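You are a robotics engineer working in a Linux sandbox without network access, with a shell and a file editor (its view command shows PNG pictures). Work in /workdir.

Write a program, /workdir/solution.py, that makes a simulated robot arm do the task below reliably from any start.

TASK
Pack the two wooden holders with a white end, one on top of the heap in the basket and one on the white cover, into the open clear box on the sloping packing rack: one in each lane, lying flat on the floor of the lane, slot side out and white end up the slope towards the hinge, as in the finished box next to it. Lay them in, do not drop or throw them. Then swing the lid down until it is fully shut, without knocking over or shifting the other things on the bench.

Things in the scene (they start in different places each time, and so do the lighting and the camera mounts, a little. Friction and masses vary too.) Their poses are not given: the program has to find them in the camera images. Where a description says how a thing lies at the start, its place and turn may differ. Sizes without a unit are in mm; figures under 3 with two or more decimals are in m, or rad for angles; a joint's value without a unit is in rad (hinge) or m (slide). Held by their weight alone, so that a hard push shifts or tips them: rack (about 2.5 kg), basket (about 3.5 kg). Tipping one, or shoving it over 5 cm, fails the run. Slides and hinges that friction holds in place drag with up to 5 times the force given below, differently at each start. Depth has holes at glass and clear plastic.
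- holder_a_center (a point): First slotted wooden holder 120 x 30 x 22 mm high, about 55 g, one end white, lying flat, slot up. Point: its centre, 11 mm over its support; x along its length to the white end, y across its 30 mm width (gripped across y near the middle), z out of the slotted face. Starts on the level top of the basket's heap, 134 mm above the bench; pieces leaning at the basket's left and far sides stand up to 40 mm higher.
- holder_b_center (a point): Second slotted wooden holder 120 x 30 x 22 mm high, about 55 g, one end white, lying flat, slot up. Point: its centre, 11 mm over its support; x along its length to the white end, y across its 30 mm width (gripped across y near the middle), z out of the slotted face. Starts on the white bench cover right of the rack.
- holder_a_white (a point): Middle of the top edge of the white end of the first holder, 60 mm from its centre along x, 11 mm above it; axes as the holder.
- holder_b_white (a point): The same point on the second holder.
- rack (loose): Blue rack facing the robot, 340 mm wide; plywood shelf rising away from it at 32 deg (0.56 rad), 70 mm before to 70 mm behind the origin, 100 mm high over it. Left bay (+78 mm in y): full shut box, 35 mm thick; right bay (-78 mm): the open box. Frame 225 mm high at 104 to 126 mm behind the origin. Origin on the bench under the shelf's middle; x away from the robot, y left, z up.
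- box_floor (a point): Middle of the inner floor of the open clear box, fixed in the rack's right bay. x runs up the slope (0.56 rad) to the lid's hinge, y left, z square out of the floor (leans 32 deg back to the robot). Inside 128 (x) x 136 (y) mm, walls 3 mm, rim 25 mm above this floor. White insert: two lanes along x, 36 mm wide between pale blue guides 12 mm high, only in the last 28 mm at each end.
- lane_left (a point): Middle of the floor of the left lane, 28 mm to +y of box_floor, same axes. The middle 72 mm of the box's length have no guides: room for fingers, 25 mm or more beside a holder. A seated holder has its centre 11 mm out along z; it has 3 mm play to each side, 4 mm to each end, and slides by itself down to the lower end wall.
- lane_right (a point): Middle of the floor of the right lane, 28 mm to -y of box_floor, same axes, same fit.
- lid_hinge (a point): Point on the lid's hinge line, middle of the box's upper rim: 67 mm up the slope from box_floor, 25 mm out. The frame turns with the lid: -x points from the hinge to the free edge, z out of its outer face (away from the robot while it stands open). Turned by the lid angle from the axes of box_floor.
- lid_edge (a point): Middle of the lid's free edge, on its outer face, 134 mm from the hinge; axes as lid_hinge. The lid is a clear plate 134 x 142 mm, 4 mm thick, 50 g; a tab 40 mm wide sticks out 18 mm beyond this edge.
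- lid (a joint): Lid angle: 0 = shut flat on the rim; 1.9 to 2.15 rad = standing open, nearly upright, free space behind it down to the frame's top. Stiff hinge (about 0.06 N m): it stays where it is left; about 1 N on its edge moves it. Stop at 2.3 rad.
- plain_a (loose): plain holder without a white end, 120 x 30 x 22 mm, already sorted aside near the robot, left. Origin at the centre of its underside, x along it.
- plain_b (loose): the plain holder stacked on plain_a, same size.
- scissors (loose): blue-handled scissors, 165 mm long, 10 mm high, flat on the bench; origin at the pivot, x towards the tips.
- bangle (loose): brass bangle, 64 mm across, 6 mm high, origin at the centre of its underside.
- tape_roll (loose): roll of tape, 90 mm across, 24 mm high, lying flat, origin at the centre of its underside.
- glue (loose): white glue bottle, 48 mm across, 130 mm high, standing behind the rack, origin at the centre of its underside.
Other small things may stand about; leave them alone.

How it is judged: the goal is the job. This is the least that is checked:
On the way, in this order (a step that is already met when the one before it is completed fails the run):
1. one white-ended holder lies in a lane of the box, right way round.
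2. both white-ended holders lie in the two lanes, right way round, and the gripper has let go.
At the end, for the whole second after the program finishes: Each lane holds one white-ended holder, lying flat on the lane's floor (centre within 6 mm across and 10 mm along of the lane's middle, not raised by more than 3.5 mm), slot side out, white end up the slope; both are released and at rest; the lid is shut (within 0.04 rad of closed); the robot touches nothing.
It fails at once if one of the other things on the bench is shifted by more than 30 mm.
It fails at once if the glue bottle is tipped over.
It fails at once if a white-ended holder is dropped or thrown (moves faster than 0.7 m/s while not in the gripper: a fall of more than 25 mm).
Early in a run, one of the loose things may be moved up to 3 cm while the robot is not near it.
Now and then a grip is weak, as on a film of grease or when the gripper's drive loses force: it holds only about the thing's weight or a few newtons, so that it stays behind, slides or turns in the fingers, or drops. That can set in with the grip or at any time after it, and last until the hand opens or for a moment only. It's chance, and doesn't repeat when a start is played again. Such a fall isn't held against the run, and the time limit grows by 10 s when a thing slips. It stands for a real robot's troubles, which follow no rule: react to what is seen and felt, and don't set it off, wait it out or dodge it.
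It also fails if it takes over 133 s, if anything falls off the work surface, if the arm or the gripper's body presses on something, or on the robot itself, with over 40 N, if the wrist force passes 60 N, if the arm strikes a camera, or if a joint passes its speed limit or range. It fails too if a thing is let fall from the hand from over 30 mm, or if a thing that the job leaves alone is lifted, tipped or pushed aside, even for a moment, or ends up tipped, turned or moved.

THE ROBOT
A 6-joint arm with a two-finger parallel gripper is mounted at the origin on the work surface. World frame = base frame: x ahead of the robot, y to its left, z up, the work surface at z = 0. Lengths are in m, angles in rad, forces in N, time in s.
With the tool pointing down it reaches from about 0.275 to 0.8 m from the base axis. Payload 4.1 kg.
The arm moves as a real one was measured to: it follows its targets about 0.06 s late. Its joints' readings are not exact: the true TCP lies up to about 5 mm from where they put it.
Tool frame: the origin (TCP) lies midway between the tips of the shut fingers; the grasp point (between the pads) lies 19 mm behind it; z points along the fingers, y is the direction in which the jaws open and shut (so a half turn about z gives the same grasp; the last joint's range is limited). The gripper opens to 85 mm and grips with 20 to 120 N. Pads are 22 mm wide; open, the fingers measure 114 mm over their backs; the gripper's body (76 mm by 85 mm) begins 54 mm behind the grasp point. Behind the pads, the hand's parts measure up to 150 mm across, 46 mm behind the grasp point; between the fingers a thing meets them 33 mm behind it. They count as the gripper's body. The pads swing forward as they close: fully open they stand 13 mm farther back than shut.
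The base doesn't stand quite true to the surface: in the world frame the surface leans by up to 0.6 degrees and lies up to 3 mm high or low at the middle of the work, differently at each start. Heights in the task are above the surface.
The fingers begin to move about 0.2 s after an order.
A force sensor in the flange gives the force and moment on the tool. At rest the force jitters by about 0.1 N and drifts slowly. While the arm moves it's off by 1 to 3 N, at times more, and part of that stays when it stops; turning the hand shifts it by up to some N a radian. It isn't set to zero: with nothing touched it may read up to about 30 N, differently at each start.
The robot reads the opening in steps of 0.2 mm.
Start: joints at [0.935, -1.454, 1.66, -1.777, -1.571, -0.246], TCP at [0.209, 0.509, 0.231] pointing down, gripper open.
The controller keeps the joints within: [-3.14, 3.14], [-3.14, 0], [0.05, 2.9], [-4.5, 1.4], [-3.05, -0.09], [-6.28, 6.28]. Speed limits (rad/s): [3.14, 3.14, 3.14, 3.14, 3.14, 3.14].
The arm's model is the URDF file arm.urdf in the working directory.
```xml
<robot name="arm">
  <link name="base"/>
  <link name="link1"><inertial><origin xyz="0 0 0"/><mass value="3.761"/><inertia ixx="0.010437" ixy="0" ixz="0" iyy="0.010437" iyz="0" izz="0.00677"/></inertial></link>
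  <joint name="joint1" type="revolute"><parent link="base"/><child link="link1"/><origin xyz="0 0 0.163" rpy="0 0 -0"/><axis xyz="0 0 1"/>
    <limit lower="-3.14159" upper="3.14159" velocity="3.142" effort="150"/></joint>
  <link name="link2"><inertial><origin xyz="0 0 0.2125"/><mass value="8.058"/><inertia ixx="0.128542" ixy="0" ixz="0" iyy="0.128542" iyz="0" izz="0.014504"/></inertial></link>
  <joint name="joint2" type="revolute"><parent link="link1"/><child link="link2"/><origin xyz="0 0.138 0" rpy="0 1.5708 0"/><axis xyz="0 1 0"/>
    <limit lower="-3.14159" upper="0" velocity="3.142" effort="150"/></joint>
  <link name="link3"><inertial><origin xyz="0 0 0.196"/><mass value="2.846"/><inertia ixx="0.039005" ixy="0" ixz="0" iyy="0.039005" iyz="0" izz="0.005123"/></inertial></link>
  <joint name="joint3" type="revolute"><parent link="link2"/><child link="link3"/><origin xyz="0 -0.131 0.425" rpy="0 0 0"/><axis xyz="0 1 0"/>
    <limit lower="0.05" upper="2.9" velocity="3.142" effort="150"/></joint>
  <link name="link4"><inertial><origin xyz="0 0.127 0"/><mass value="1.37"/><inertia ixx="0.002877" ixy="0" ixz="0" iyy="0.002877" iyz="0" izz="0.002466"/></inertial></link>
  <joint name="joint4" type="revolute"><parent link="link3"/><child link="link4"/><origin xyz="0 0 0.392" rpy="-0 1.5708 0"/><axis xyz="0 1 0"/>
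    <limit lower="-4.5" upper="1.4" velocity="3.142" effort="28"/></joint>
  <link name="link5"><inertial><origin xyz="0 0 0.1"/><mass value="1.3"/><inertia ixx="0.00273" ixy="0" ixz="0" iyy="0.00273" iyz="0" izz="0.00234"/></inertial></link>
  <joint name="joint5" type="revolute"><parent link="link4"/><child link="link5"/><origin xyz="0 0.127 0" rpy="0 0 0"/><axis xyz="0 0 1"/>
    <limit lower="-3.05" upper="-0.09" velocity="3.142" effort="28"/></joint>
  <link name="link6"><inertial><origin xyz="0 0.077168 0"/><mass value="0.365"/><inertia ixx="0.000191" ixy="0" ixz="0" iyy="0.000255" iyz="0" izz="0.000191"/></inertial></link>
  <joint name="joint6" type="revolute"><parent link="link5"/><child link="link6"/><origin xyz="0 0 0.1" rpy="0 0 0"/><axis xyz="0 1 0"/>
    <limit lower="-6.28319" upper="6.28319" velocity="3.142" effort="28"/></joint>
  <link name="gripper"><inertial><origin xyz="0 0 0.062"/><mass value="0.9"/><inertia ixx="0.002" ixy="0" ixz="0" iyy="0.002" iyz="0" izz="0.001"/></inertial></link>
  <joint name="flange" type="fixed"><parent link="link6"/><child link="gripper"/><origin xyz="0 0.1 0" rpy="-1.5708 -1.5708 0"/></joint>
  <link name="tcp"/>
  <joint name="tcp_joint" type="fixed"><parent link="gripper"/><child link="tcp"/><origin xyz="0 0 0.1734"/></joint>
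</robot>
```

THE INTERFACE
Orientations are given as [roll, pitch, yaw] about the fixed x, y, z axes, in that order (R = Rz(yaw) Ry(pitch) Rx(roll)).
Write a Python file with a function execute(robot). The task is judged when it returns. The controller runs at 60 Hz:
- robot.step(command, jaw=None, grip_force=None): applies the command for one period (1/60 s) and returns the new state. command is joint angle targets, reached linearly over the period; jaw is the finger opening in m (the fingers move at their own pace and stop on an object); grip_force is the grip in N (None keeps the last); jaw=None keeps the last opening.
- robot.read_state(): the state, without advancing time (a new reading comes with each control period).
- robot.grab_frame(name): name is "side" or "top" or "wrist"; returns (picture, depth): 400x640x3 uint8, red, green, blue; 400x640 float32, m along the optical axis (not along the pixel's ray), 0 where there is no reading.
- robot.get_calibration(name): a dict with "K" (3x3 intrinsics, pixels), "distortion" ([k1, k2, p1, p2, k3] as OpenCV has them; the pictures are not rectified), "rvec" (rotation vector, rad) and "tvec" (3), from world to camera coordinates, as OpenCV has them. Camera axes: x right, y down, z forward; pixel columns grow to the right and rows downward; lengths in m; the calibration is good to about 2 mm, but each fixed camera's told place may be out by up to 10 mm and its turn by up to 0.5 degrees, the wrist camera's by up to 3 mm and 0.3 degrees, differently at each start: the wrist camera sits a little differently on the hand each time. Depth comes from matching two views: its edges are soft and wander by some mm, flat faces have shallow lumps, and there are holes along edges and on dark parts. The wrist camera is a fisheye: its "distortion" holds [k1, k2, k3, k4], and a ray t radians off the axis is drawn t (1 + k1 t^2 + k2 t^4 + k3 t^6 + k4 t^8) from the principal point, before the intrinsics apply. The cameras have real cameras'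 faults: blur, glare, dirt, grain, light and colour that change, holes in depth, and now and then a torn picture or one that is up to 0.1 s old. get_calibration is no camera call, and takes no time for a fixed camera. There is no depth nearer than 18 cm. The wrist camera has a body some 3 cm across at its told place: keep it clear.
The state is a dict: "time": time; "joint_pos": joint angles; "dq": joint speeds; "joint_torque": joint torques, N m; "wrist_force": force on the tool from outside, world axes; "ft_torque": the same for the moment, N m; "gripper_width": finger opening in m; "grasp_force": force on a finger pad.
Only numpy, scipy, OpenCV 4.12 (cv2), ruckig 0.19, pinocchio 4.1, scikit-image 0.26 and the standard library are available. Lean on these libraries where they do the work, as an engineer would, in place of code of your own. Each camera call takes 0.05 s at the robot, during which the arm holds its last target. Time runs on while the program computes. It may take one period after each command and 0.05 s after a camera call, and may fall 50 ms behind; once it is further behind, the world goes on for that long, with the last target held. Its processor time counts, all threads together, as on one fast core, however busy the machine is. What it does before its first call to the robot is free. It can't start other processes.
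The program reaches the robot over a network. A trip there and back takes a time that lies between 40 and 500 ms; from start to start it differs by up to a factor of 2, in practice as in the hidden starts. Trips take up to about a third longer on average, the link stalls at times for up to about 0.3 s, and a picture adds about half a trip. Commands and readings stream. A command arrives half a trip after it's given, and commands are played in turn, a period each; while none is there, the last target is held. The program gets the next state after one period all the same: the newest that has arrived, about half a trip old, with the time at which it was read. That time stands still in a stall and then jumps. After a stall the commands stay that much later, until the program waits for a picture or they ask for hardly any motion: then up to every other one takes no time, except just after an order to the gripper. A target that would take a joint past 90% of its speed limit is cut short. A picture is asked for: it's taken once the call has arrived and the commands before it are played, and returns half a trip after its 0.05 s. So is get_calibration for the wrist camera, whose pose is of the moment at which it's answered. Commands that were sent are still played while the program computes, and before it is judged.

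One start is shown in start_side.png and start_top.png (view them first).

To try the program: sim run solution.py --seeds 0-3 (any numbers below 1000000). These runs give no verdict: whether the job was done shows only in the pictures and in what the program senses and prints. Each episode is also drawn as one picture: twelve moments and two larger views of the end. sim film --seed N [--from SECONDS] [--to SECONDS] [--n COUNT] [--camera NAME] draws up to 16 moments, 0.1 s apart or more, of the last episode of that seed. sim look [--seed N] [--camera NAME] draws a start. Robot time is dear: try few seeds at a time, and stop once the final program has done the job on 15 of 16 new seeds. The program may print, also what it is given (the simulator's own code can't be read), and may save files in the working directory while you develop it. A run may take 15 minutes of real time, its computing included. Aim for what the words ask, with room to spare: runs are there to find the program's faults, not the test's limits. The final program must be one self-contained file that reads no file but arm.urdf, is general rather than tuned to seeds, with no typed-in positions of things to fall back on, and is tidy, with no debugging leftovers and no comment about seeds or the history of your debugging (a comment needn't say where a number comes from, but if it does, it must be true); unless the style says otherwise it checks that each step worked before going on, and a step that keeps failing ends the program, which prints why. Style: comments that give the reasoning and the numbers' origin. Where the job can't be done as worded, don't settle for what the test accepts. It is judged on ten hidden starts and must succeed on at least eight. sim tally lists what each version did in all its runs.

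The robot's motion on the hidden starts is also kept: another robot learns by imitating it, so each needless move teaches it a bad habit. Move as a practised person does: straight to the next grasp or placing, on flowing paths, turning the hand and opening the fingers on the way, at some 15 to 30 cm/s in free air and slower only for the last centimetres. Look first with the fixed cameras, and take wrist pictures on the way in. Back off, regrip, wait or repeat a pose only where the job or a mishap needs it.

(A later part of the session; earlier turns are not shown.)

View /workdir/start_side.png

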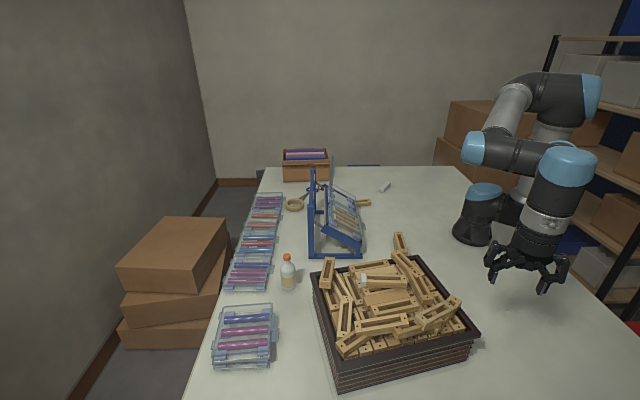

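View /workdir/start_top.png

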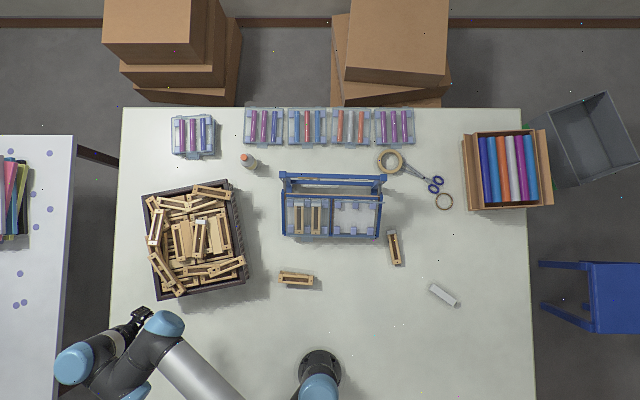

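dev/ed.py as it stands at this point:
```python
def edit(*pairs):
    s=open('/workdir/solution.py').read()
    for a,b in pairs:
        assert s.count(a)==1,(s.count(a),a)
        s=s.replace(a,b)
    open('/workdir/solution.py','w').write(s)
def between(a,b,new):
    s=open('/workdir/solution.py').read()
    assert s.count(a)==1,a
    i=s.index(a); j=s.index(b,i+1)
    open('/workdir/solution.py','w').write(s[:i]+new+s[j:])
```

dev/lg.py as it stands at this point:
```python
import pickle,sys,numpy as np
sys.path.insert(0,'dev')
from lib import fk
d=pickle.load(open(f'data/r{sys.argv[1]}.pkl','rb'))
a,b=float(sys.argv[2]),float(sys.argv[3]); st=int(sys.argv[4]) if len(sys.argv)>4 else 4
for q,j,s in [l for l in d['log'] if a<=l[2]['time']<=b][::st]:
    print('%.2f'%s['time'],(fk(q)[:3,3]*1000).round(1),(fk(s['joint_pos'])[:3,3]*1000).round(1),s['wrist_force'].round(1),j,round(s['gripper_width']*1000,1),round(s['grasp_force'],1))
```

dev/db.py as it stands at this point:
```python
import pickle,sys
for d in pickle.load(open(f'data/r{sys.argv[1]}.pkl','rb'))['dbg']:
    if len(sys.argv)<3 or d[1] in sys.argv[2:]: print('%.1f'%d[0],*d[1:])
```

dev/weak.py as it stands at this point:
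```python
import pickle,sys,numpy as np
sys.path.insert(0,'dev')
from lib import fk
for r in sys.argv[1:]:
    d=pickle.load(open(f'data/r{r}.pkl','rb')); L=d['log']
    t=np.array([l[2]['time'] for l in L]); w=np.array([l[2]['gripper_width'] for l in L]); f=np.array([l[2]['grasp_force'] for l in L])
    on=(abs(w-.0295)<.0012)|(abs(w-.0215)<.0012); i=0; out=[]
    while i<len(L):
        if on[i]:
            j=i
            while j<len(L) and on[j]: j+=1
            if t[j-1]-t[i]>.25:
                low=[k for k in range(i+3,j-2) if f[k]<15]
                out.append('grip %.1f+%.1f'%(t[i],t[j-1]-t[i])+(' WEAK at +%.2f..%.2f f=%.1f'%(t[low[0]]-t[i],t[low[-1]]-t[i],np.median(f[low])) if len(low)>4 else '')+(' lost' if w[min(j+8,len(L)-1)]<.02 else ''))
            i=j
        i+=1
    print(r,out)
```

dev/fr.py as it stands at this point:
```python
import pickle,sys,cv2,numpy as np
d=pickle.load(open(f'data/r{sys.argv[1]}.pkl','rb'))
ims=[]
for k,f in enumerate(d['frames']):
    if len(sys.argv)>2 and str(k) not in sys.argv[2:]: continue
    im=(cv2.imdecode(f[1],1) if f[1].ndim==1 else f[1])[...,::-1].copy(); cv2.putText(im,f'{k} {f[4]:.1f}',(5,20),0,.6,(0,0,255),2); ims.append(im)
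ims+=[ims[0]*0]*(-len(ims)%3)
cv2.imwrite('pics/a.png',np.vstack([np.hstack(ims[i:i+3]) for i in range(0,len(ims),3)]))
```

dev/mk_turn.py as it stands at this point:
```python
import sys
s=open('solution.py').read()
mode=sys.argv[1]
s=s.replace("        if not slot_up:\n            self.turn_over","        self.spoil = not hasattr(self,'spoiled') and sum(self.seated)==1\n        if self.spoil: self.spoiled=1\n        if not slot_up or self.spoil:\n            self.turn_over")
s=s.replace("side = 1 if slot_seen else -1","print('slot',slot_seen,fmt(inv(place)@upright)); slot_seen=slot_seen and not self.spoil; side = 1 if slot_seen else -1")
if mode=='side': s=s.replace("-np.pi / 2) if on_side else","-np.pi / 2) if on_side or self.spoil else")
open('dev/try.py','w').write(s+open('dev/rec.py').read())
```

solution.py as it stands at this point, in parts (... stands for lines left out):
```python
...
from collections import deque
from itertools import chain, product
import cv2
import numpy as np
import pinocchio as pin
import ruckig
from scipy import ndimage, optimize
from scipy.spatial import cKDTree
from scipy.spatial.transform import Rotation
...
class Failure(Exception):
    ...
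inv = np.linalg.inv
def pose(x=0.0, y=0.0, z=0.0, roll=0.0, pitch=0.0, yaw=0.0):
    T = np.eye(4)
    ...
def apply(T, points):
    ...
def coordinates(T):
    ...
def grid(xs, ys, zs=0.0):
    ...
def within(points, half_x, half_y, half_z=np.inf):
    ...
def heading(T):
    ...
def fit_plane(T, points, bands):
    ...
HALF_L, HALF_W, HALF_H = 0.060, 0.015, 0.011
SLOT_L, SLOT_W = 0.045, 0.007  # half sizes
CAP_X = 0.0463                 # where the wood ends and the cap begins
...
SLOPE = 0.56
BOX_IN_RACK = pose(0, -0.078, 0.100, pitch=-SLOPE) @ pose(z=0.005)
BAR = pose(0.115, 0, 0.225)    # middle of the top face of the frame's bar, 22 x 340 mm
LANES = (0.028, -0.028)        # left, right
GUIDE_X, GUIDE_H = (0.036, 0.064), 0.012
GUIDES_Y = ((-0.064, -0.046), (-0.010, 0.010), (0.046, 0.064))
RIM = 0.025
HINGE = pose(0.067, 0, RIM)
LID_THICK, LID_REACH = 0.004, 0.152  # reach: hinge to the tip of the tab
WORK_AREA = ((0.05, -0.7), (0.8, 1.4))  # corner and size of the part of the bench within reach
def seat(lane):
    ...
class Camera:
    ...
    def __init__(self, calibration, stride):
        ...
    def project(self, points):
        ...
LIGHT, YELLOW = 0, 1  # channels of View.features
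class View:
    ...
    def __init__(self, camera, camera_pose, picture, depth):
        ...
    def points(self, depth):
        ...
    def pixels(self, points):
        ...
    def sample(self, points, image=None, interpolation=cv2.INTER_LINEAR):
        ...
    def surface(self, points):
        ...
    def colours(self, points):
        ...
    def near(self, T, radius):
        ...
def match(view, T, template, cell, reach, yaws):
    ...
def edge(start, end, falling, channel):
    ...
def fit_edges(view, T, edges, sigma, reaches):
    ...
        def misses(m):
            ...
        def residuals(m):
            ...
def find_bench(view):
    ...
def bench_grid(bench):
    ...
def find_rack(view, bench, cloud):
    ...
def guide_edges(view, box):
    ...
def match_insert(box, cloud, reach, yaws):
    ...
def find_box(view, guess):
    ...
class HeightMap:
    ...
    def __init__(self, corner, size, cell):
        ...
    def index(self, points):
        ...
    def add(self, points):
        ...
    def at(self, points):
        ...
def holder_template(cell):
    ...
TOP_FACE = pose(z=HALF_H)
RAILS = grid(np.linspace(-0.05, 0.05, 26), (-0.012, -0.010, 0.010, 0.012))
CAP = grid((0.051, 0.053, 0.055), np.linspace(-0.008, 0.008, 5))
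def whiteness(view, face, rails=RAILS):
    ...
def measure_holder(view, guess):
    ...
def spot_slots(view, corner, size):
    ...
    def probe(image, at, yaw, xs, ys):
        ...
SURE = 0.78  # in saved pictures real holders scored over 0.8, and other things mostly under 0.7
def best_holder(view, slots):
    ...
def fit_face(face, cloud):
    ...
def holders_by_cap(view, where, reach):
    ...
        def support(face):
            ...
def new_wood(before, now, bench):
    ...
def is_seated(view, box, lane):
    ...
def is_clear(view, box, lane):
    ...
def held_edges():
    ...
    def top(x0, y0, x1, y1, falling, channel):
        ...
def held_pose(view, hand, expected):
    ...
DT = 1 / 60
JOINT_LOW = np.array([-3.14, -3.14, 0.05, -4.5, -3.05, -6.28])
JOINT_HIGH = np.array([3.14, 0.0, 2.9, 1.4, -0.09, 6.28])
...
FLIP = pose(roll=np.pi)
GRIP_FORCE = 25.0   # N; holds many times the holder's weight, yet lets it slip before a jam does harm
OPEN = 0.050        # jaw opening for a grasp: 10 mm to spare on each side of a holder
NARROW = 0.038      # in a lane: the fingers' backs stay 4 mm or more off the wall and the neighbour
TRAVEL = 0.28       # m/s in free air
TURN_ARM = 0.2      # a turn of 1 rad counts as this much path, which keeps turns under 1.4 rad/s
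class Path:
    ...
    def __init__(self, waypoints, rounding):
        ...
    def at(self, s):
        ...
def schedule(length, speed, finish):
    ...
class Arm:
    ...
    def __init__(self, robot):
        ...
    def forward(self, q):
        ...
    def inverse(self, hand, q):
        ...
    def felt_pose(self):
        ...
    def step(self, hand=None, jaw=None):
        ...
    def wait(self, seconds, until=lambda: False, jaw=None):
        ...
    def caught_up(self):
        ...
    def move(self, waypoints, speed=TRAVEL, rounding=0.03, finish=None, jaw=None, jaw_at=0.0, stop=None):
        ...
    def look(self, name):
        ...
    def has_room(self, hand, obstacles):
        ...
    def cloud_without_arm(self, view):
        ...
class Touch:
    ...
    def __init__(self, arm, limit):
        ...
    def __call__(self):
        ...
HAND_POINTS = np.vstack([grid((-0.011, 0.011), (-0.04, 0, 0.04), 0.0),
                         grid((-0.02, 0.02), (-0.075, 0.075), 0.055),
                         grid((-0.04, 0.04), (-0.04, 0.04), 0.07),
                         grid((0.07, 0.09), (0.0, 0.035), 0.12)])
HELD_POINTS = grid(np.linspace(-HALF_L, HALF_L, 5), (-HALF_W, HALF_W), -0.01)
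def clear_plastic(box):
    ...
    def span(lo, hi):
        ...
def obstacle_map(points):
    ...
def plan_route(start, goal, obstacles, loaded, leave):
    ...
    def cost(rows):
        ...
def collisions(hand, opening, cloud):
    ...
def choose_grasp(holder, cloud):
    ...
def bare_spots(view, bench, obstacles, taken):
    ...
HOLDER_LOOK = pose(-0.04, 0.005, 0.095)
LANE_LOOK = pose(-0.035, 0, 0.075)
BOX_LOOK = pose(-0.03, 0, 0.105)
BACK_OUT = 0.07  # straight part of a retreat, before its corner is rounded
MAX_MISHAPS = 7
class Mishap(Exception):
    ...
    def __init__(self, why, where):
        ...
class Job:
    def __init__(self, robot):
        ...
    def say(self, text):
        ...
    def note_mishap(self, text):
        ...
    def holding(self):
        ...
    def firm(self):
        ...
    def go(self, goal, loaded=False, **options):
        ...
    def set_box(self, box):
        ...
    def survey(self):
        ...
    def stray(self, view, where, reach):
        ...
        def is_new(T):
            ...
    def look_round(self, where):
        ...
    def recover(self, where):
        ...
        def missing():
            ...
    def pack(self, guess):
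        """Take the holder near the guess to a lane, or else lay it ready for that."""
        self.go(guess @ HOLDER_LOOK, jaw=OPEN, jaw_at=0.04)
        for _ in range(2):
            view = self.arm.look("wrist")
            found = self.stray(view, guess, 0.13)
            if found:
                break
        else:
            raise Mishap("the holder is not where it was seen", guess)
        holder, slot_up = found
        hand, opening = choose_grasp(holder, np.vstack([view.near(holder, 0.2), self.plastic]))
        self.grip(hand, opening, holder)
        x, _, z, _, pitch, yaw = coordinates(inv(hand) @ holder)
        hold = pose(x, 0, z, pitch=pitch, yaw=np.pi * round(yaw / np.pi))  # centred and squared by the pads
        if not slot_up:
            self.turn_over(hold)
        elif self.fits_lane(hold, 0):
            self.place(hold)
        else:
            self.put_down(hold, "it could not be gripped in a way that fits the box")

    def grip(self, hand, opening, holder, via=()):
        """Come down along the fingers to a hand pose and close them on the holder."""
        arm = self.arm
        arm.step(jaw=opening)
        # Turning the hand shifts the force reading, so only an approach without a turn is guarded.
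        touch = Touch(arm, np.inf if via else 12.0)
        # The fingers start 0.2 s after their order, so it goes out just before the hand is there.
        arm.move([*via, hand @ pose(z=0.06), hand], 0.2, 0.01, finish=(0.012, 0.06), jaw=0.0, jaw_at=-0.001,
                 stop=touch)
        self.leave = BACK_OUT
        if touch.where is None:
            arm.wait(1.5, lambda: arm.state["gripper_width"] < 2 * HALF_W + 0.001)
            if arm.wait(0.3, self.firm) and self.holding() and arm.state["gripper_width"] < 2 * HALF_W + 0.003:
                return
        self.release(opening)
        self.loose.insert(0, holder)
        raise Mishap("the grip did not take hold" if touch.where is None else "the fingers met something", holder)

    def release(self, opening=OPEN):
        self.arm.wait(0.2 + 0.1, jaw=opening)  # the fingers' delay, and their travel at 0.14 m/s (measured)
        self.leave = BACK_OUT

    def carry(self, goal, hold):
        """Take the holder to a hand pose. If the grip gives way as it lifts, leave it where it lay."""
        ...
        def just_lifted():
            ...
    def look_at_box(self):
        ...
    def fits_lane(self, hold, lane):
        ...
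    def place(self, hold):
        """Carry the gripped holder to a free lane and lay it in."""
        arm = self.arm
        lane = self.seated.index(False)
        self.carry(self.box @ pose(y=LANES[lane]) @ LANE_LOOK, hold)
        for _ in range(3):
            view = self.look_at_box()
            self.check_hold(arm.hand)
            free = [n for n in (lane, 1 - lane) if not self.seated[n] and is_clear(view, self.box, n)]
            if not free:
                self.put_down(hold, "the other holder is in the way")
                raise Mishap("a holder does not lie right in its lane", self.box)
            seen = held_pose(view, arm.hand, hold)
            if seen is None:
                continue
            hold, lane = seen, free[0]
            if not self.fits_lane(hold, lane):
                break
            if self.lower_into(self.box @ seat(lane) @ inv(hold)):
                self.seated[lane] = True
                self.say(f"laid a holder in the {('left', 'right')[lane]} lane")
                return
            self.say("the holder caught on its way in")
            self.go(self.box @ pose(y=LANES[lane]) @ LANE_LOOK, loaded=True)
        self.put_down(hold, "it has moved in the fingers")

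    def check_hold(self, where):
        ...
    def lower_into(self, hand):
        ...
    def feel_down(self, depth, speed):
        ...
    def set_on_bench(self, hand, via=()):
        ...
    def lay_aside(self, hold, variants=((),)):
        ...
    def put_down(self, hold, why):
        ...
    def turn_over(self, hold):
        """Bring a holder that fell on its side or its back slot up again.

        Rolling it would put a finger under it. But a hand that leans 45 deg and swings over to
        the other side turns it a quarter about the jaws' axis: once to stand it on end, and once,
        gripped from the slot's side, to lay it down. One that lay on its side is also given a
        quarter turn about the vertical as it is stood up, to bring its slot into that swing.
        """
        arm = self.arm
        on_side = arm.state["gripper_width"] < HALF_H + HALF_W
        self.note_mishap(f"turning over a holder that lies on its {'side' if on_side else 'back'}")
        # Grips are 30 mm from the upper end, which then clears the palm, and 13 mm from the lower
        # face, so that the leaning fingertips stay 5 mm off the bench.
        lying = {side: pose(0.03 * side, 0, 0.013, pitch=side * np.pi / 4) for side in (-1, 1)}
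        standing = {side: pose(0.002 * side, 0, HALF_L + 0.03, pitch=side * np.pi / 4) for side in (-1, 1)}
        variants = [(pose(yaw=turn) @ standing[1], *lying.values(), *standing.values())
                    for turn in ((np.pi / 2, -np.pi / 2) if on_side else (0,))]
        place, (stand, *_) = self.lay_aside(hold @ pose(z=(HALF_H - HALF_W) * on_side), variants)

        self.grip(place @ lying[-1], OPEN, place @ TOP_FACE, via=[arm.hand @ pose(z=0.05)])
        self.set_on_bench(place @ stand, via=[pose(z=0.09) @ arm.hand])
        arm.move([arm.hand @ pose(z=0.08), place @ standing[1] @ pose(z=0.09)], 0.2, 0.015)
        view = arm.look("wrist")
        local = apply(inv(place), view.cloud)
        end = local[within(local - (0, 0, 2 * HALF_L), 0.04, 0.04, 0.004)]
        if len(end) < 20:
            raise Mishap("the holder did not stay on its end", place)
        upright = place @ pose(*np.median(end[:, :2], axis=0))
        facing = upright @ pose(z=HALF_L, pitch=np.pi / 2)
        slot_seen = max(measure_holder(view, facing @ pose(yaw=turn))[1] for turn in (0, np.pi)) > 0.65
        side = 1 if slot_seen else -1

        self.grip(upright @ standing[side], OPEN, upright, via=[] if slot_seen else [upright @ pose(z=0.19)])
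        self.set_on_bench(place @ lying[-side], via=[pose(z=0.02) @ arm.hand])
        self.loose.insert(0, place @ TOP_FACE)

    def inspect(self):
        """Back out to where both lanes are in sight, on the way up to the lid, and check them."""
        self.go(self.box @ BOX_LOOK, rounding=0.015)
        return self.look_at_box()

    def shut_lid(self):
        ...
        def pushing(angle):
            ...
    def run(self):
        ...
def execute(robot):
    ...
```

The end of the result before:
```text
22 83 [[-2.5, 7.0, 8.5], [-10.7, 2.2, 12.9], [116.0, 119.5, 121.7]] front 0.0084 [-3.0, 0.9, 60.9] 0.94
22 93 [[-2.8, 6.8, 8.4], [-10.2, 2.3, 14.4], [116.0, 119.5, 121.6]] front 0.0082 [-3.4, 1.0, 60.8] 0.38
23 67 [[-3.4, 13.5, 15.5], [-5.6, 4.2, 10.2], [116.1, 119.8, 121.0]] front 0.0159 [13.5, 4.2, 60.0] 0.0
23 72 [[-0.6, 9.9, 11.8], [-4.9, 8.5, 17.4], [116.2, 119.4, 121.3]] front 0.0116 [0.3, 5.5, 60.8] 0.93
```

```bash
cd /workdir; python3 - <<'E'
import sys; sys.path.insert(0,'dev')
from ed import *
between('''        self.grip(place @ lying[-1]''','''    def inspect''','''        self.regrip(place @ lying[-1], [arm.hand @ pose(z=0.05)])
        self.set_on_bench(place @ stand, [pose(z=0.09) @ arm.hand])
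        arm.move([arm.hand @ pose(z=0.08), place @ standing[1] @ pose(z=0.09)], 0.2, 0.015)
        view = arm.look("wrist")
        local = apply(inv(place), view.cloud)
        front = local[within(local - (0, 0, 0.085), 0.04, 0.04, 0.03)]  # upper half of the face in view
        if len(front) < 100:
            raise Mishap("the holder did not stay on its end", place)
        upright = place @ pose(np.percentile(front[:, 0], 80) - HALF_H, np.percentile(front[:, 1], (5, 95)).mean())
        facing = upright @ pose(z=HALF_L, pitch=np.pi / 2)
        slot_seen = max(measure_holder(view, facing @ pose(yaw=turn))[1] for turn in (0, np.pi)) > 0.65
        side = 1 if slot_seen else -1

        self.regrip(upright @ standing[side], [] if slot_seen else [upright @ pose(z=0.19)])
        self.set_on_bench(place @ lying[-side], [pose(z=0.02) @ arm.hand])
        self.loose.insert(0, place @ TOP_FACE)

    def regrip(self, hand, via):
        """Grip a holder that is about to be swung round, and feel that it lifts before it is."""
        arm = self.arm
        arm.move([*via, hand @ pose(z=0.06), hand], 0.2, 0.01, finish=(0.012, 0.06))
        for _ in range(3):
            arm.step(jaw=0.0)
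            if self.gripped():
                arm.move([pose(z=0.006) @ hand])
                arm.wait(0.8, arm.caught_up)
                if self.firm():
                    return
                arm.move([hand])
            self.release()
            arm.wait(0.8, lambda: arm.state["gripper_width"] > OPEN - 0.005)
        raise Mishap("the grip did not take hold", hand)

''')
between('''    def grip(self, hand''','''    def release''','''    def grip(self, holder, hand, opening):
        """Come down along the fingers to a hand pose and close them on the holder."""
        arm = self.arm
        arm.step(jaw=opening)
        touch = Touch(arm, 12.0)
        # The fingers start 0.2 s after their order, so it goes out just before the hand is there.
        arm.move([hand @ pose(z=0.06), hand], 0.2, 0.01, finish=(0.012, 0.06), jaw=0.0, jaw_at=-0.001, stop=touch)
        self.leave = BACK_OUT
        if touch.where is not None or not self.gripped():
            self.release(opening)
            self.loose.insert(0, holder)
            raise Mishap("the grip did not take hold" if touch.where is None else "the fingers met something", holder)

    def gripped(self):
        """Wait for the closing fingers; True once they press on something of a holder's size."""
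        arm = self.arm
        return (arm.wait(1.5, lambda: arm.state["gripper_width"] < 2 * HALF_W + 0.001)
                and arm.wait(0.3, self.firm) and self.holding())

''')
edit(("self.grip(hand, opening, holder)","self.grip(holder, hand, opening)"))
E
cat > dev/mk_f.py <<'E'
import sys
s=open('solution.py').read()
def rep(a,b):
    global s
    assert a in s,a
    s=s.replace(a,b,1)
m=sys.argv[1]
if m=='hold':   # the real grip differs from the believed one
    rep("        self.grip(holder, hand, opening)","""        import random; R=random.Random(); self.n=getattr(self,'n',0)+1
        e=pose(R.uniform(-.014,.014),0,R.uniform(0.002,.007),pitch=R.uniform(-.45,.45)) if self.n in (1,3) else pose()
        print('true hold',fmt(inv(hand@e)@holder))
        self.grip(holder, hand@e, opening)""")
    rep("            if seen is None:","            print('seen',fmt(seen))\n            if seen is None:")
if m=='miss':   # first attempt of each holder aims wrong
    rep("if self.lower_into(self.box @ seat(lane) @ inv(hold)):","""self.k=getattr(self,'k',0)+1
            if self.lower_into(self.box @ {1:pose(.008),3:pose(0,-.008)}.get(self.k,pose()) @ seat(lane) @ inv(hold)):""")
if m=='askew':  # let go early and askew
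    rep("if self.lower_into(self.box @ seat(lane) @ inv(hold)):","""self.k=getattr(self,'k',0)+1; import random; R=random.Random(); e=pose(R.uniform(-.006,.006),R.uniform(-.015,.015),.024,yaw=R.uniform(-.35,.35)) if self.k==%s else pose(); print(fmt(e))
            if self.lower_into(self.box @ seat(lane) @ e @ inv(hold)):"""%sys.argv[2])
open('dev/try.py','w').write(s+open('dev/rec.py').read())
E
python3 dev/mk_f.py hold; sim run dev/try.py --seeds 20-22 | grep -v "printed\|drawn"; python3 dev/mk_f.py miss; sim run dev/try.py --seeds 23 | grep -v "printed\|drawn"; python3 dev/mk_f.py askew 1; sim run dev/try.py --seeds 24-25 | grep -v "printed\|drawn"
```

```text
seed 20: ran (44.37 s, 0.72 s of it while the program computed)
  peaks (forces smoothed over 0.04 s; joint_speed as a share of its limit): {'wrist_N': 45.19, 'joint_speed': 0.49}
    true hold [4.2, 0.0, 0.9, -0.2, -11.5, 0.0]
    seen [3.6, 1.1, -0.4, -0.1, -8.9, -0.2]
      8.7 s  putting the holder down: it has moved in the fingers
    true hold [0.0, 0.0, 7.0, -0.6, -0.0, 0.0]
    seen [-1.0, 1.0, 0.3, 0.0, -1.9, 0.3]
     24.2 s  laid a holder in the left lane
    true hold [7.5, 0.0, 3.5, -0.1, 3.6, 0.0]
    seen [7.6, 1.2, 2.7, -0.0, 3.7, -0.1]
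     33.5 s  laid a holder in the right lane
     42.5 s  lid shut: felt the rim -1.7 mm from where it was seen
    saved r26
seed 21: ran (32.65 s, 0.57 s of it while the program computed)
  peaks (forces smoothed over 0.04 s; joint_speed as a share of its limit): {'wrist_N': 23.89, 'joint_speed': 0.48}
    true hold [-2.6, 0.0, 5.1, 0.5, 11.9, 0.0]
    seen [-2.4, 1.1, 5.0, 0.1, 11.4, 0.1]
     11.8 s  laid a holder in the left lane
    true hold [-0.0, -0.0, 7.0, -1.0, 0.0, 0.0]
    seen [-0.3, 1.2, 7.3, -0.0, -0.1, 0.1]
     22.3 s  laid a holder in the right lane
     30.9 s  lid shut: felt the rim +0.4 mm from where it was seen
    saved r24
seed 22: stopped at 31.02 s: the force at the wrist passed 60 N (31.02 s, 0.41 s of it while the program computed)
  peaks (forces smoothed over 0.04 s; joint_speed as a share of its limit): {'wrist_N': 60.67, 'joint_speed': 0.41}
    true hold [-0.7, 0.0, 2.9, 0.8, 11.8, 0.0]
    seen [-0.5, 0.9, 0.4, 0.1, 11.8, 0.2]
     11.5 s  laid a holder in the left lane
    true hold [-0.0, 0.0, 7.0, -0.6, 0.0, 0.0]
     17.3 s  the grip was too weak to lift the holder
    true hold [10.7, -0.0, 6.7, -0.0, -19.3, 0.0]
    seen [10.6, 0.9, 5.8, -0.0, -19.6, -0.1]
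     24.1 s  putting the holder down: it has moved in the fingers
    saved r25
3 run
seed 23: ran (52.52 s, 0.9 s of it while the program computed)
  peaks (forces smoothed over 0.04 s; joint_speed as a share of its limit): {'wrist_N': 56.68, 'joint_speed': 0.48}
     10.7 s  the holder caught on its way in
     12.4 s  putting the holder down: it has moved in the fingers
     27.7 s  laid a holder in the left lane
     37.1 s  the holder caught on its way in
     41.4 s  laid a holder in the right lane
     50.8 s  lid shut: felt the rim -3.4 mm from where it was seen
    saved r27
1 run
seed 24: stopped at 54.42 s: the arm or the gripper's body pressed on something with over 40 N (54.42 s, 0.96 s of it while the program computed)
  peaks (forces smoothed over 0.04 s; joint_speed as a share of its limit): {'wrist_N': 50.18, 'joint_speed': 0.41}
      6.1 s  the grip was too weak to lift the holder
    [4.1, -4.4, 24.0, 0.0, 0.0, -17.9]
     15.4 s  laid a holder in the left lane
    [0.0, 0.0, 0.0, 0.0, -0.0, 0.0]
     24.7 s  laid a holder in the right lane
     26.3 s  a holder does not lie right in its lane
     31.9 s  the grip did not take hold
     36.6 s  the grip did not take hold
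     40.4 s  turning over a holder that lies on its side
    saved r29
seed 25: ran (29.5 s, 0.53 s of it while the program computed)
  peaks (forces smoothed over 0.04 s; joint_speed as a share of its limit): {'wrist_N': 22.72, 'joint_speed': 0.45}
    [3.9, -12.3, 24.0, 0.0, 0.0, -11.3]
     10.6 s  laid a holder in the left lane
    [0.0, 0.0, 0.0, 0.0, -0.0, 0.0]
     19.5 s  laid a holder in the right lane
     27.8 s  lid shut: felt the rim -0.4 mm from where it was seen
    saved r28
2 run
```

```bash
cd /workdir; ls data | tr '\n' ' '; cat > dev/pk.py <<'E'
import pickle,sys,numpy as np,subprocess
d=pickle.load(open(f'data/r{sys.argv[1]}.pkl','rb'))
F=np.array([l[2]['wrist_force'] for l in d['log']]); t=np.array([l[2]['time'] for l in d['log']])
m=np.linalg.norm(F-np.median(F,0),axis=1); last=-9
for i in np.flatnonzero(m>18):
    if t[i]-last>1.5: print('peak %.1f'%t[i],m[(t>=t[i])&(t<t[i]+1.5)].max().round())
    last=t[i]
E
for i in 25 26 27 29; do echo r$i; python3 dev/pk.py $i; done; python3 dev/lg.py 25 28.5 32 5; echo; python3 dev/lg.py 27 9.3 11.5 4; python3 dev/db.py 26 held_pose fit_edges;python3 dev/db.py 27 held_pose fit_edges; python3 dev/weak.py 25 26 27
```

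```bash
cd /workdir; python3 dev/fr.py 29 5 6 7 8 9 10; python3 dev/db.py 29 choose_grasp plan_route; python3 dev/lg.py 29 50 55 10
```

View /workdir/pics/a.png

```text
g0.pkl g1.pkl g10.pkl g11.pkl g12.pkl g13.pkl g14.pkl g15.pkl g2.pkl g3.pkl g4.pkl g5.pkl g6.pkl g7.pkl g8.pkl g9.pkl r0.pkl r1.pkl r10.pkl r11.pkl r12.pkl r13.pkl r14.pkl r15.pkl r16.pkl r17.pkl r18.pkl r19.pkl r2.pkl r20.pkl r21.pkl r22.pkl r23.pkl r24.pkl r25.pkl r26.pkl r27.pkl r28.pkl r29.pkl r3.pkl r4.pkl r5.pkl r6.pkl r7.pkl r8.pkl r9.pkl s0.pkl r25
peak 30.6 40.0
r26
peak 15.3 46.0
peak 42.1 22.0
r27
peak 5.6 22.0
peak 10.7 25.0
peak 18.9 48.0
peak 22.9 24.0
peak 32.5 23.0
peak 37.1 59.0
peak 50.3 23.0
r29
peak 9.5 24.0
peak 46.3 55.0
28.52 [ 402.2 -109.1   17. ] [ 402.2 -109.1   21.7] [-2.4 -4.1 -5.8] None 29.5 24.8
28.62 [ 402.2 -109.1   17. ] [ 402.1 -109.1   18.5] [-3.  -4.3 -8. ] None 29.5 24.8
28.69 [ 402.2 -109.1   17. ] [ 402.1 -109.    17. ] [-2.8 -4.6 -7.9] None 29.5 24.8
28.80 [ 402.2 -109.1   16.8] [ 402.1 -109.1   16.9] [-2.5 -4.4 -7.5] None 29.5 24.8
28.88 [ 402.2 -109.1   16.3] [ 402.2 -109.1   16.9] [-2.4 -4.5 -7.8] None 29.5 24.8
28.97 [ 402.2 -109.1   15.8] [ 402.2 -109.1   17. ] [-2.4 -4.4 -7.4] None 29.5 24.8
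29.04 [ 402.2 -109.1   15.3] [ 402.2 -109.1   17. ] [-2.3 -4.3 -7.5] None 29.5 24.8
29.12 [ 402.2 -109.1   14.8] [ 402.2 -109.1   17. ] [-2.5 -4.3 -7.4] None 29.5 24.8
29.21 [ 402.2 -109.1   14.3] [ 402.2 -109.1   17. ] [-2.5 -4.4 -7.4] None 29.5 24.8
29.30 [ 402.2 -109.1   13.8] [ 402.2 -109.1   16.7] [-2.6 -4.7 -7.8] None 29.5 24.8
29.38 [ 402.2 -109.1   13.3] [ 402.2 -109.1   16.2] [-2.6 -4.7 -7.8] None 29.5 24.8
29.46 [ 402.2 -109.1   12.8] [ 402.2 -109.1   15.7] [-2.3 -4.9 -7.8] None 29.5 24.8
29.54 [ 402.2 -109.1   12.3] [ 402.2 -109.1   15.2] [-2.6 -4.6 -7.9] None 29.5 24.8
29.63 [ 402.2 -109.1   11.8] [ 402.2 -109.1   14.7] [-2.5 -4.3 -7.9] None 29.5 24.8
29.72 [ 402.2 -109.1   11.3] [ 402.2 -109.1   14.2] [-2.5 -4.7 -7.8] None 29.5 24.8
29.77 [ 402.2 -109.1   10.8] [ 402.2 -109.1   13.9] [-2.9 -3.9 -8.1] None 29.5 24.8
29.88 [ 402.2 -109.1   10.3] [ 402.2 -109.1   13.2] [-2.9 -4.8 -7.9] None 29.5 24.8
29.93 [ 402.2 -109.1    9.8] [ 402.2 -109.1   12.9] [-2.6 -4.3 -7.9] None 29.5 24.8
30.05 [ 402.2 -109.1    9.3] [ 402.2 -109.1   12.3] [-2.5 -4.9 -7.4] None 29.5 24.8
30.11 [ 402.2 -109.1    8.8] [ 402.2 -109.1   11.9] [-2.6 -4.3 -7.6] None 29.5 24.8
30.19 [ 402.2 -109.1    8.3] [ 402.2 -109.1   11.4] [-2.3 -4.1 -6.9] None 29.5 24.8
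30.29 [ 402.2 -109.1    7.8] [ 402.2 -109.1   10.8] [-2.2 -4.  -7.9] None 29.5 24.8
30.38 [ 402.2 -109.1    7.3] [ 402.2 -109.1   10.3] [-2.6 -3.9 -7.7] None 29.5 24.8
30.44 [ 402.2 -109.1    6.8] [ 402.2 -109.1    9.9] [-2.3 -3.7 -7.1] None 29.5 24.9
30.54 [ 402.2 -109.1    6.3] [ 402.2 -109.1    9.5] [-2.8 -3.9 -4.1] None 29.5 25.2
30.62 [ 402.2 -109.1    6. ] [ 402.5 -109.3    9.3] [-5.1 -1.6  9.9] None 29.5 26.8
30.71 [ 402.2 -109.1    6.9] [ 402.7 -109.5    9.2] [-6.9  0.2 20.9] None 29.5 27.9
30.79 [ 402.3 -109.2    8.9] [ 402.9 -109.7    9.1] [-9.   1.4 31.1] None 29.5 29.1

9.30 [552.3 -56.2 151.2] [535.2 -56.2 143.9] [-8.5 -2.1  1.2] None 29.5 24.8
9.34 [561.4 -56.2 155.1] [535.2 -56.2 143.9] [-8.3 -2.3  0.8] None 29.5 24.8
9.43 [570.5 -56.3 158.6] [535.2 -56.2 143.9] [-8.3 -2.2  1.2] None 29.5 24.8
9.50 [578.5 -56.5 158.9] [535.3 -56.2 143.9] [-8.6 -2.3  1. ] None 29.5 24.8
9.52 [584.2 -57.  153.8] [535.3 -56.1 144. ] [-8.7 -2.3  1. ] None 29.5 24.8
9.62 [587.7 -57.4 148.5] [537.8 -56.1 144.9] [-9.9 -2.4  0.2] None 29.5 24.8
9.65 [589.7 -57.7 145.3] [539.9 -56.2 145.8] [-10.4  -2.9   0.1] None 29.5 24.8
9.76 [591.2 -57.9 143. ] [548.9 -56.2 149.7] [-9.4 -2.4  0.6] None 29.5 24.8
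9.83 [592.6 -58.1 140.8] [558.5 -56.2 153.8] [-8.7 -3.4  1. ] None 29.5 24.8
9.88 [594.  -58.3 138.5] [564.3 -56.3 156.2] [-8.6 -4.2  1.3] None 29.5 24.8
9.93 [595.4 -58.5 136.3] [571.1 -56.3 158.7] [-9.4 -2.9  2.7] None 29.5 24.8
10.01 [596.8 -58.6 134. ] [580.7 -56.7 157.8] [-7.4 -3.1  2.1] None 29.5 24.8
10.09 [598.3 -58.8 131.8] [586.4 -57.2 150.9] [-6.4 -3.1  0.6] None 29.5 24.8
10.16 [599.7 -59.  129.5] [588.9 -57.5 146.4] [-7.  -2.9  0.2] None 29.5 24.8
10.23 [601.1 -59.2 127.3] [590.7 -57.8 143.5] [-7.4 -2.8  2. ] None 29.5 24.8
10.29 [602.5 -59.4 125. ] [592.  -58.  141.6] [-8.2 -4.   1.2] None 29.5 24.8
10.37 [603.9 -59.6 122.8] [593.6 -58.2 139.3] [-14.5  -2.4   5.4] None 29.5 25.7
10.43 [605.1 -59.8 120.9] [595.  -58.4 137.2] [-13.4  -1.    4.8] None 29.5 25.8
10.50 [605.4 -59.8 120.3] [596.5 -58.6 135. ] [-13.8  -1.6   5.7] None 29.5 25.9
10.57 [605.5 -59.8 120.3] [597.9 -58.8 132.7] [-13.5  -2.6   6. ] None 29.5 26.0
10.63 [605.5 -59.8 120.3] [599.3 -59.  130.5] [-13.8  -1.7   4.9] None 29.5 26.2
10.70 [605.5 -59.8 120.3] [600.7 -59.2 128.2] [-14.2  -2.    6.3] None 29.5 26.3
10.76 [605.4 -59.8 120.4] [602.4 -59.5 127.1] [-17.5  -1.5  17.7] None 29.5 27.7
10.80 [604.6 -59.7 121.6] [603.4 -59.6 126.1] [-17.2  -2.   17.4] None 29.5 27.8
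10.88 [602.2 -59.4 125.3] [604.6 -59.8 122.9] [-10.5  -3.6   7.7] None 29.5 26.5
10.97 [597.9 -58.8 131.8] [605.5 -59.9 120.9] [-10.5  -2.2   7.1] None 29.5 26.6
11.01 [591.7 -57.9 141. ] [605.6 -59.9 120.7] [-11.3  -2.9   7.2] None 29.5 26.6
11.09 [583.4 -56.8 151.5] [605.6 -59.9 120.7] [-11.2  -2.5   7.6] None 29.5 26.6
11.17 [573.5 -55.4 160.3] [605.6 -59.9 120.7] [-11.   -2.8   7.2] None 29.5 26.6
11.23 [562.6 -53.9 164.4] [605.5 -59.9 120.8] [-10.6  -2.5   6.5] None 29.5 26.5
11.29 [551.9 -52.4 164. ] [604.9 -59.8 121.3] [-7.5 -3.6  1. ] None 29.5 25.8
11.32 [543.2 -51.2 161.4] [604.1 -59.7 122.2] [-8.8 -3.2  0.7] None 29.5 25.8
11.42 [537.1 -50.3 159. ] [599.7 -59.  128.4] [-7.6 -1.5 -0.5] None 29.5 25.8
11.45 [533.7 -49.9 157.5] [597.3 -58.7 132.1] [-5.5 -1.6 -0.3] None 29.5 25.8
8.7 fit_edges (70, 0.96)
8.7 fit_edges (108, 0.74)
8.7 fit_edges (108, 0.94)
8.7 held_pose ([3.6, 1.1, -0.4, -0.1, -8.9, -0.2], [0.0, 0.0, 7.0, 0.0, -0.0, 0.0])
21.8 fit_edges (80, 0.95)
21.8 fit_edges (108, 0.62)
21.8 fit_edges (108, 0.93)
21.8 held_pose ([-1.0, 1.0, 0.3, 0.0, -1.9, 0.3], [0.0, 0.0, 7.0, 0.0, -0.0, 0.0])
31.2 fit_edges (39, 0.92)
31.2 fit_edges (108, 0.7)
31.2 fit_edges (108, 0.96)
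31.2 held_pose ([7.6, 1.2, 2.7, -0.0, 3.7, -0.1], [-0.0, 0.0, 7.0, 0.0, -0.0, 0.0])
35.3 fit_edges (33, 1.0)
8.9 fit_edges (77, 0.9)
8.9 fit_edges (108, 0.95)
8.9 fit_edges (108, 0.97)
8.9 held_pose ([0.5, 1.0, 6.4, 0.0, 0.0, 0.0], [-0.0, 0.0, 7.0, 0.0, -0.0, 0.0])
12.4 fit_edges (72, 0.99)
12.4 fit_edges (108, 0.81)
12.4 fit_edges (108, 0.98)
12.4 held_pose ([2.0, 0.9, 6.7, -0.0, -9.2, 0.2], [0.5, 1.0, 6.4, 0.0, 0.0, 0.0])
25.4 fit_edges (81, 1.0)
25.4 fit_edges (108, 0.92)
25.4 fit_edges (108, 0.9)
25.4 held_pose ([0.5, 1.1, 6.5, 0.0, 0.0, -0.0], [0.0, 0.0, 7.0, 0.0, -0.0, 0.0])
35.3 fit_edges (47, 0.85)
35.3 fit_edges (108, 0.91)
35.3 fit_edges (108, 0.88)
35.3 held_pose ([0.5, 1.1, 6.6, 0.0, 0.0, -0.1], [0.0, 0.0, 7.0, 0.0, -0.0, 0.0])
38.8 fit_edges (45, 0.82)
38.8 fit_edges (108, 0.92)
38.8 fit_edges (108, 0.91)
38.8 held_pose ([0.6, 1.2, 6.9, -0.0, -0.0, 0.2], [0.5, 1.1, 6.6, 0.0, 0.0, -0.1])
43.3 fit_edges (32, 0.97)
25 ['grip 6.0+5.9', 'grip 16.4+0.8 WEAK at +0.27..0.76 f=5.1 lost', 'grip 21.1+9.7']
26 ['grip 5.7+10.2', 'grip 19.2+5.3 WEAK at +1.25..1.33 f=4.8', 'grip 28.7+5.2']
27 ['grip 5.6+14.0', 'grip 22.9+5.1', 'grip 32.5+9.2']
```

```text
0.8 plan_route [[209.0, 508.7, 231.3], [278.0, 470.6, 274.2], [438.9, 381.5, 240.9]]
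3.5 choose_grasp ([0.0, -0.1, -7.0, -1.0, 0.0, 0.0], 0.05, 0)
5.3 plan_route [[488.6, 356.7, 213.2], [408.3, 60.5, 207.0], [516.8, -66.5, 147.2]]
6.1 plan_route [[488.5, 356.1, 203.8], [451.0, 372.1, 244.9]]
7.7 choose_grasp ([0.0, -0.2, -7.0, -1.7, -0.0, 0.0], 0.05, 0)
9.5 plan_route [[490.2, 361.2, 213.0], [408.8, 61.8, 167.0], [516.8, -66.5, 147.2]]
15.4 plan_route [[569.7, -95.7, 193.9], [420.8, -351.3, 103.0]]
18.1 choose_grasp ([-0.0, 0.0, -7.0, 0.4, 0.0, 0.0], 0.05, 1)
19.9 plan_route [[466.7, -358.9, 73.0], [475.3, -208.3, 129.1], [550.4, -143.8, 153.1]]
24.7 plan_route [[577.9, -147.6, 177.0], [537.1, -116.2, 180.3]]
26.3 plan_route [[537.1, -116.2, 180.3], [537.2, -115.7, 180.3]]
27.3 plan_route [[537.2, -115.7, 180.3], [523.5, -73.3, 187.0]]
29.0 choose_grasp ([0.0, -0.0, -7.0, 0.0, -0.0, 0.0], 0.038, 0)
31.9 plan_route [[573.3, -90.0, 180.9], [525.0, -73.8, 188.0]]
33.6 choose_grasp ([0.0, 0.0, -7.0, 0.0, 0.0, 0.0], 0.038, 0)
36.6 plan_route [[579.8, -93.8, 178.5], [529.6, -89.3, 188.8]]
38.2 choose_grasp ([0.0, -0.0, -7.0, -0.1, 0.0, 0.0], 0.038, 3)
40.4 plan_route [[572.7, -87.6, 175.9], [464.9, -118.3, 191.3], [380.0, -190.0, 94.1]]
50.00 [ 368.5 -217.7   18.3] [ 368.5 -217.6   13.5] [-1.4 -2.   0.2] None 21.6 28.7
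50.17 [ 368.5 -217.7   18.3] [ 368.6 -217.8   18.1] [-0.2 -1.5  0.8] None 21.6 28.7
50.34 [ 368.5 -217.7   19.9] [ 368.5 -217.7   18.3] [-0.  -1.7 -0.3] None 21.6 28.7
50.50 [ 368.5 -217.7   37.6] [ 368.5 -217.7   18.3] [-0.1 -1.8 -0.2] None 21.6 28.7
50.67 [ 368.5 -217.7   69.9] [ 368.5 -217.6   18.5] [-0.3 -1.7 -0.4] None 21.6 28.7
50.84 [ 368.6 -217.4   99.7] [ 368.4 -217.5   29.6] [-1.8  0.5 -0.7] None 21.6 28.7
51.00 [ 369.1 -215.9  109.5] [ 368.5 -217.6   57.4] [-1.9 -3.6 -0.3] None 21.6 28.7
51.17 [ 369.9 -213.8  111.2] [ 368.5 -217.7   91.3] [-1.2 -1.6  0.3] None 21.6 28.6
51.33 [ 370.6 -211.6  112.8] [ 368.7 -217.1  106.7] [-1.2 -0.2  0.2] None 21.6 28.6
51.48 [ 371.3 -209.5  114.3] [ 369.3 -215.3  110.1] [-1.5 -3.4 -0.1] None 21.6 28.6
51.67 [ 372.  -207.4  115.9] [ 370.2 -212.6  112. ] [-0.9 -1.2  3.4] None 21.6 28.6
51.83 [ 372.7 -205.2  117.5] [ 370.9 -210.7  113.4] [-0.4 -2.5  1.4] None 21.6 28.6
52.00 [ 373.5 -203.1  119. ] [ 371.7 -208.5  115. ] [-0.9 -2.7  3.2] None 21.6 28.6
52.17 [ 374.2 -201.   120.6] [ 372.4 -206.3  116.6] [ 0.5 -2.8  1.9] None 21.6 28.6
52.34 [ 374.9 -198.8  122.2] [ 373.2 -204.1  118.3] [-0.5 -3.2  1.3] None 21.6 28.6
52.50 [ 375.6 -196.7  123.8] [ 373.9 -202.1  119.8] [ 1.  -3.7  0.2] None 21.6 28.6
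52.65 [ 376.3 -194.6  125.3] [ 374.5 -200.1  121.2] [-0.6 -3.5  2.2] None 21.6 28.6
52.82 [ 377.1 -192.5  126.9] [ 375.3 -198.   122.8] [ 0.3 -2.7  2. ] None 21.6 28.6
53.00 [ 377.8 -190.4  128.4] [ 376.1 -195.6  124.5] [ 0.9 -2.7  1.8] None 21.6 28.6
53.17 [ 378.1 -189.3  129.2] [ 376.8 -193.4  126. ] [ 0.3 -3.5  0.9] None 21.6 28.6
53.34 [ 378.2 -189.2  129.2] [ 377.5 -191.2  127.6] [ 0.4 -4.6  1.5] None 21.6 28.6
53.50 [ 378.2 -189.2  123.9] [ 377.8 -189.6  128.6] [-1.3 -2.2  0.4] None 21.6 28.6
53.63 [ 378.2 -189.2  117.2] [ 377.9 -189.4  129. ] [ 0.1 -3.3  1. ] None 21.6 28.6
53.83 [ 378.2 -189.2  110.6] [ 378.1 -189.2  127.3] [ 0.5 -2.1  0.6] None 21.6 28.6
54.00 [ 378.2 -189.2  103.9] [ 378.1 -189.2  120.7] [ 0.4 -2.3  1.9] None 21.6 28.6
54.17 [ 378.2 -189.2   97.3] [ 378.1 -189.2  114. ] [ 0.6 -3.4  1.9] None 21.6 28.6
```

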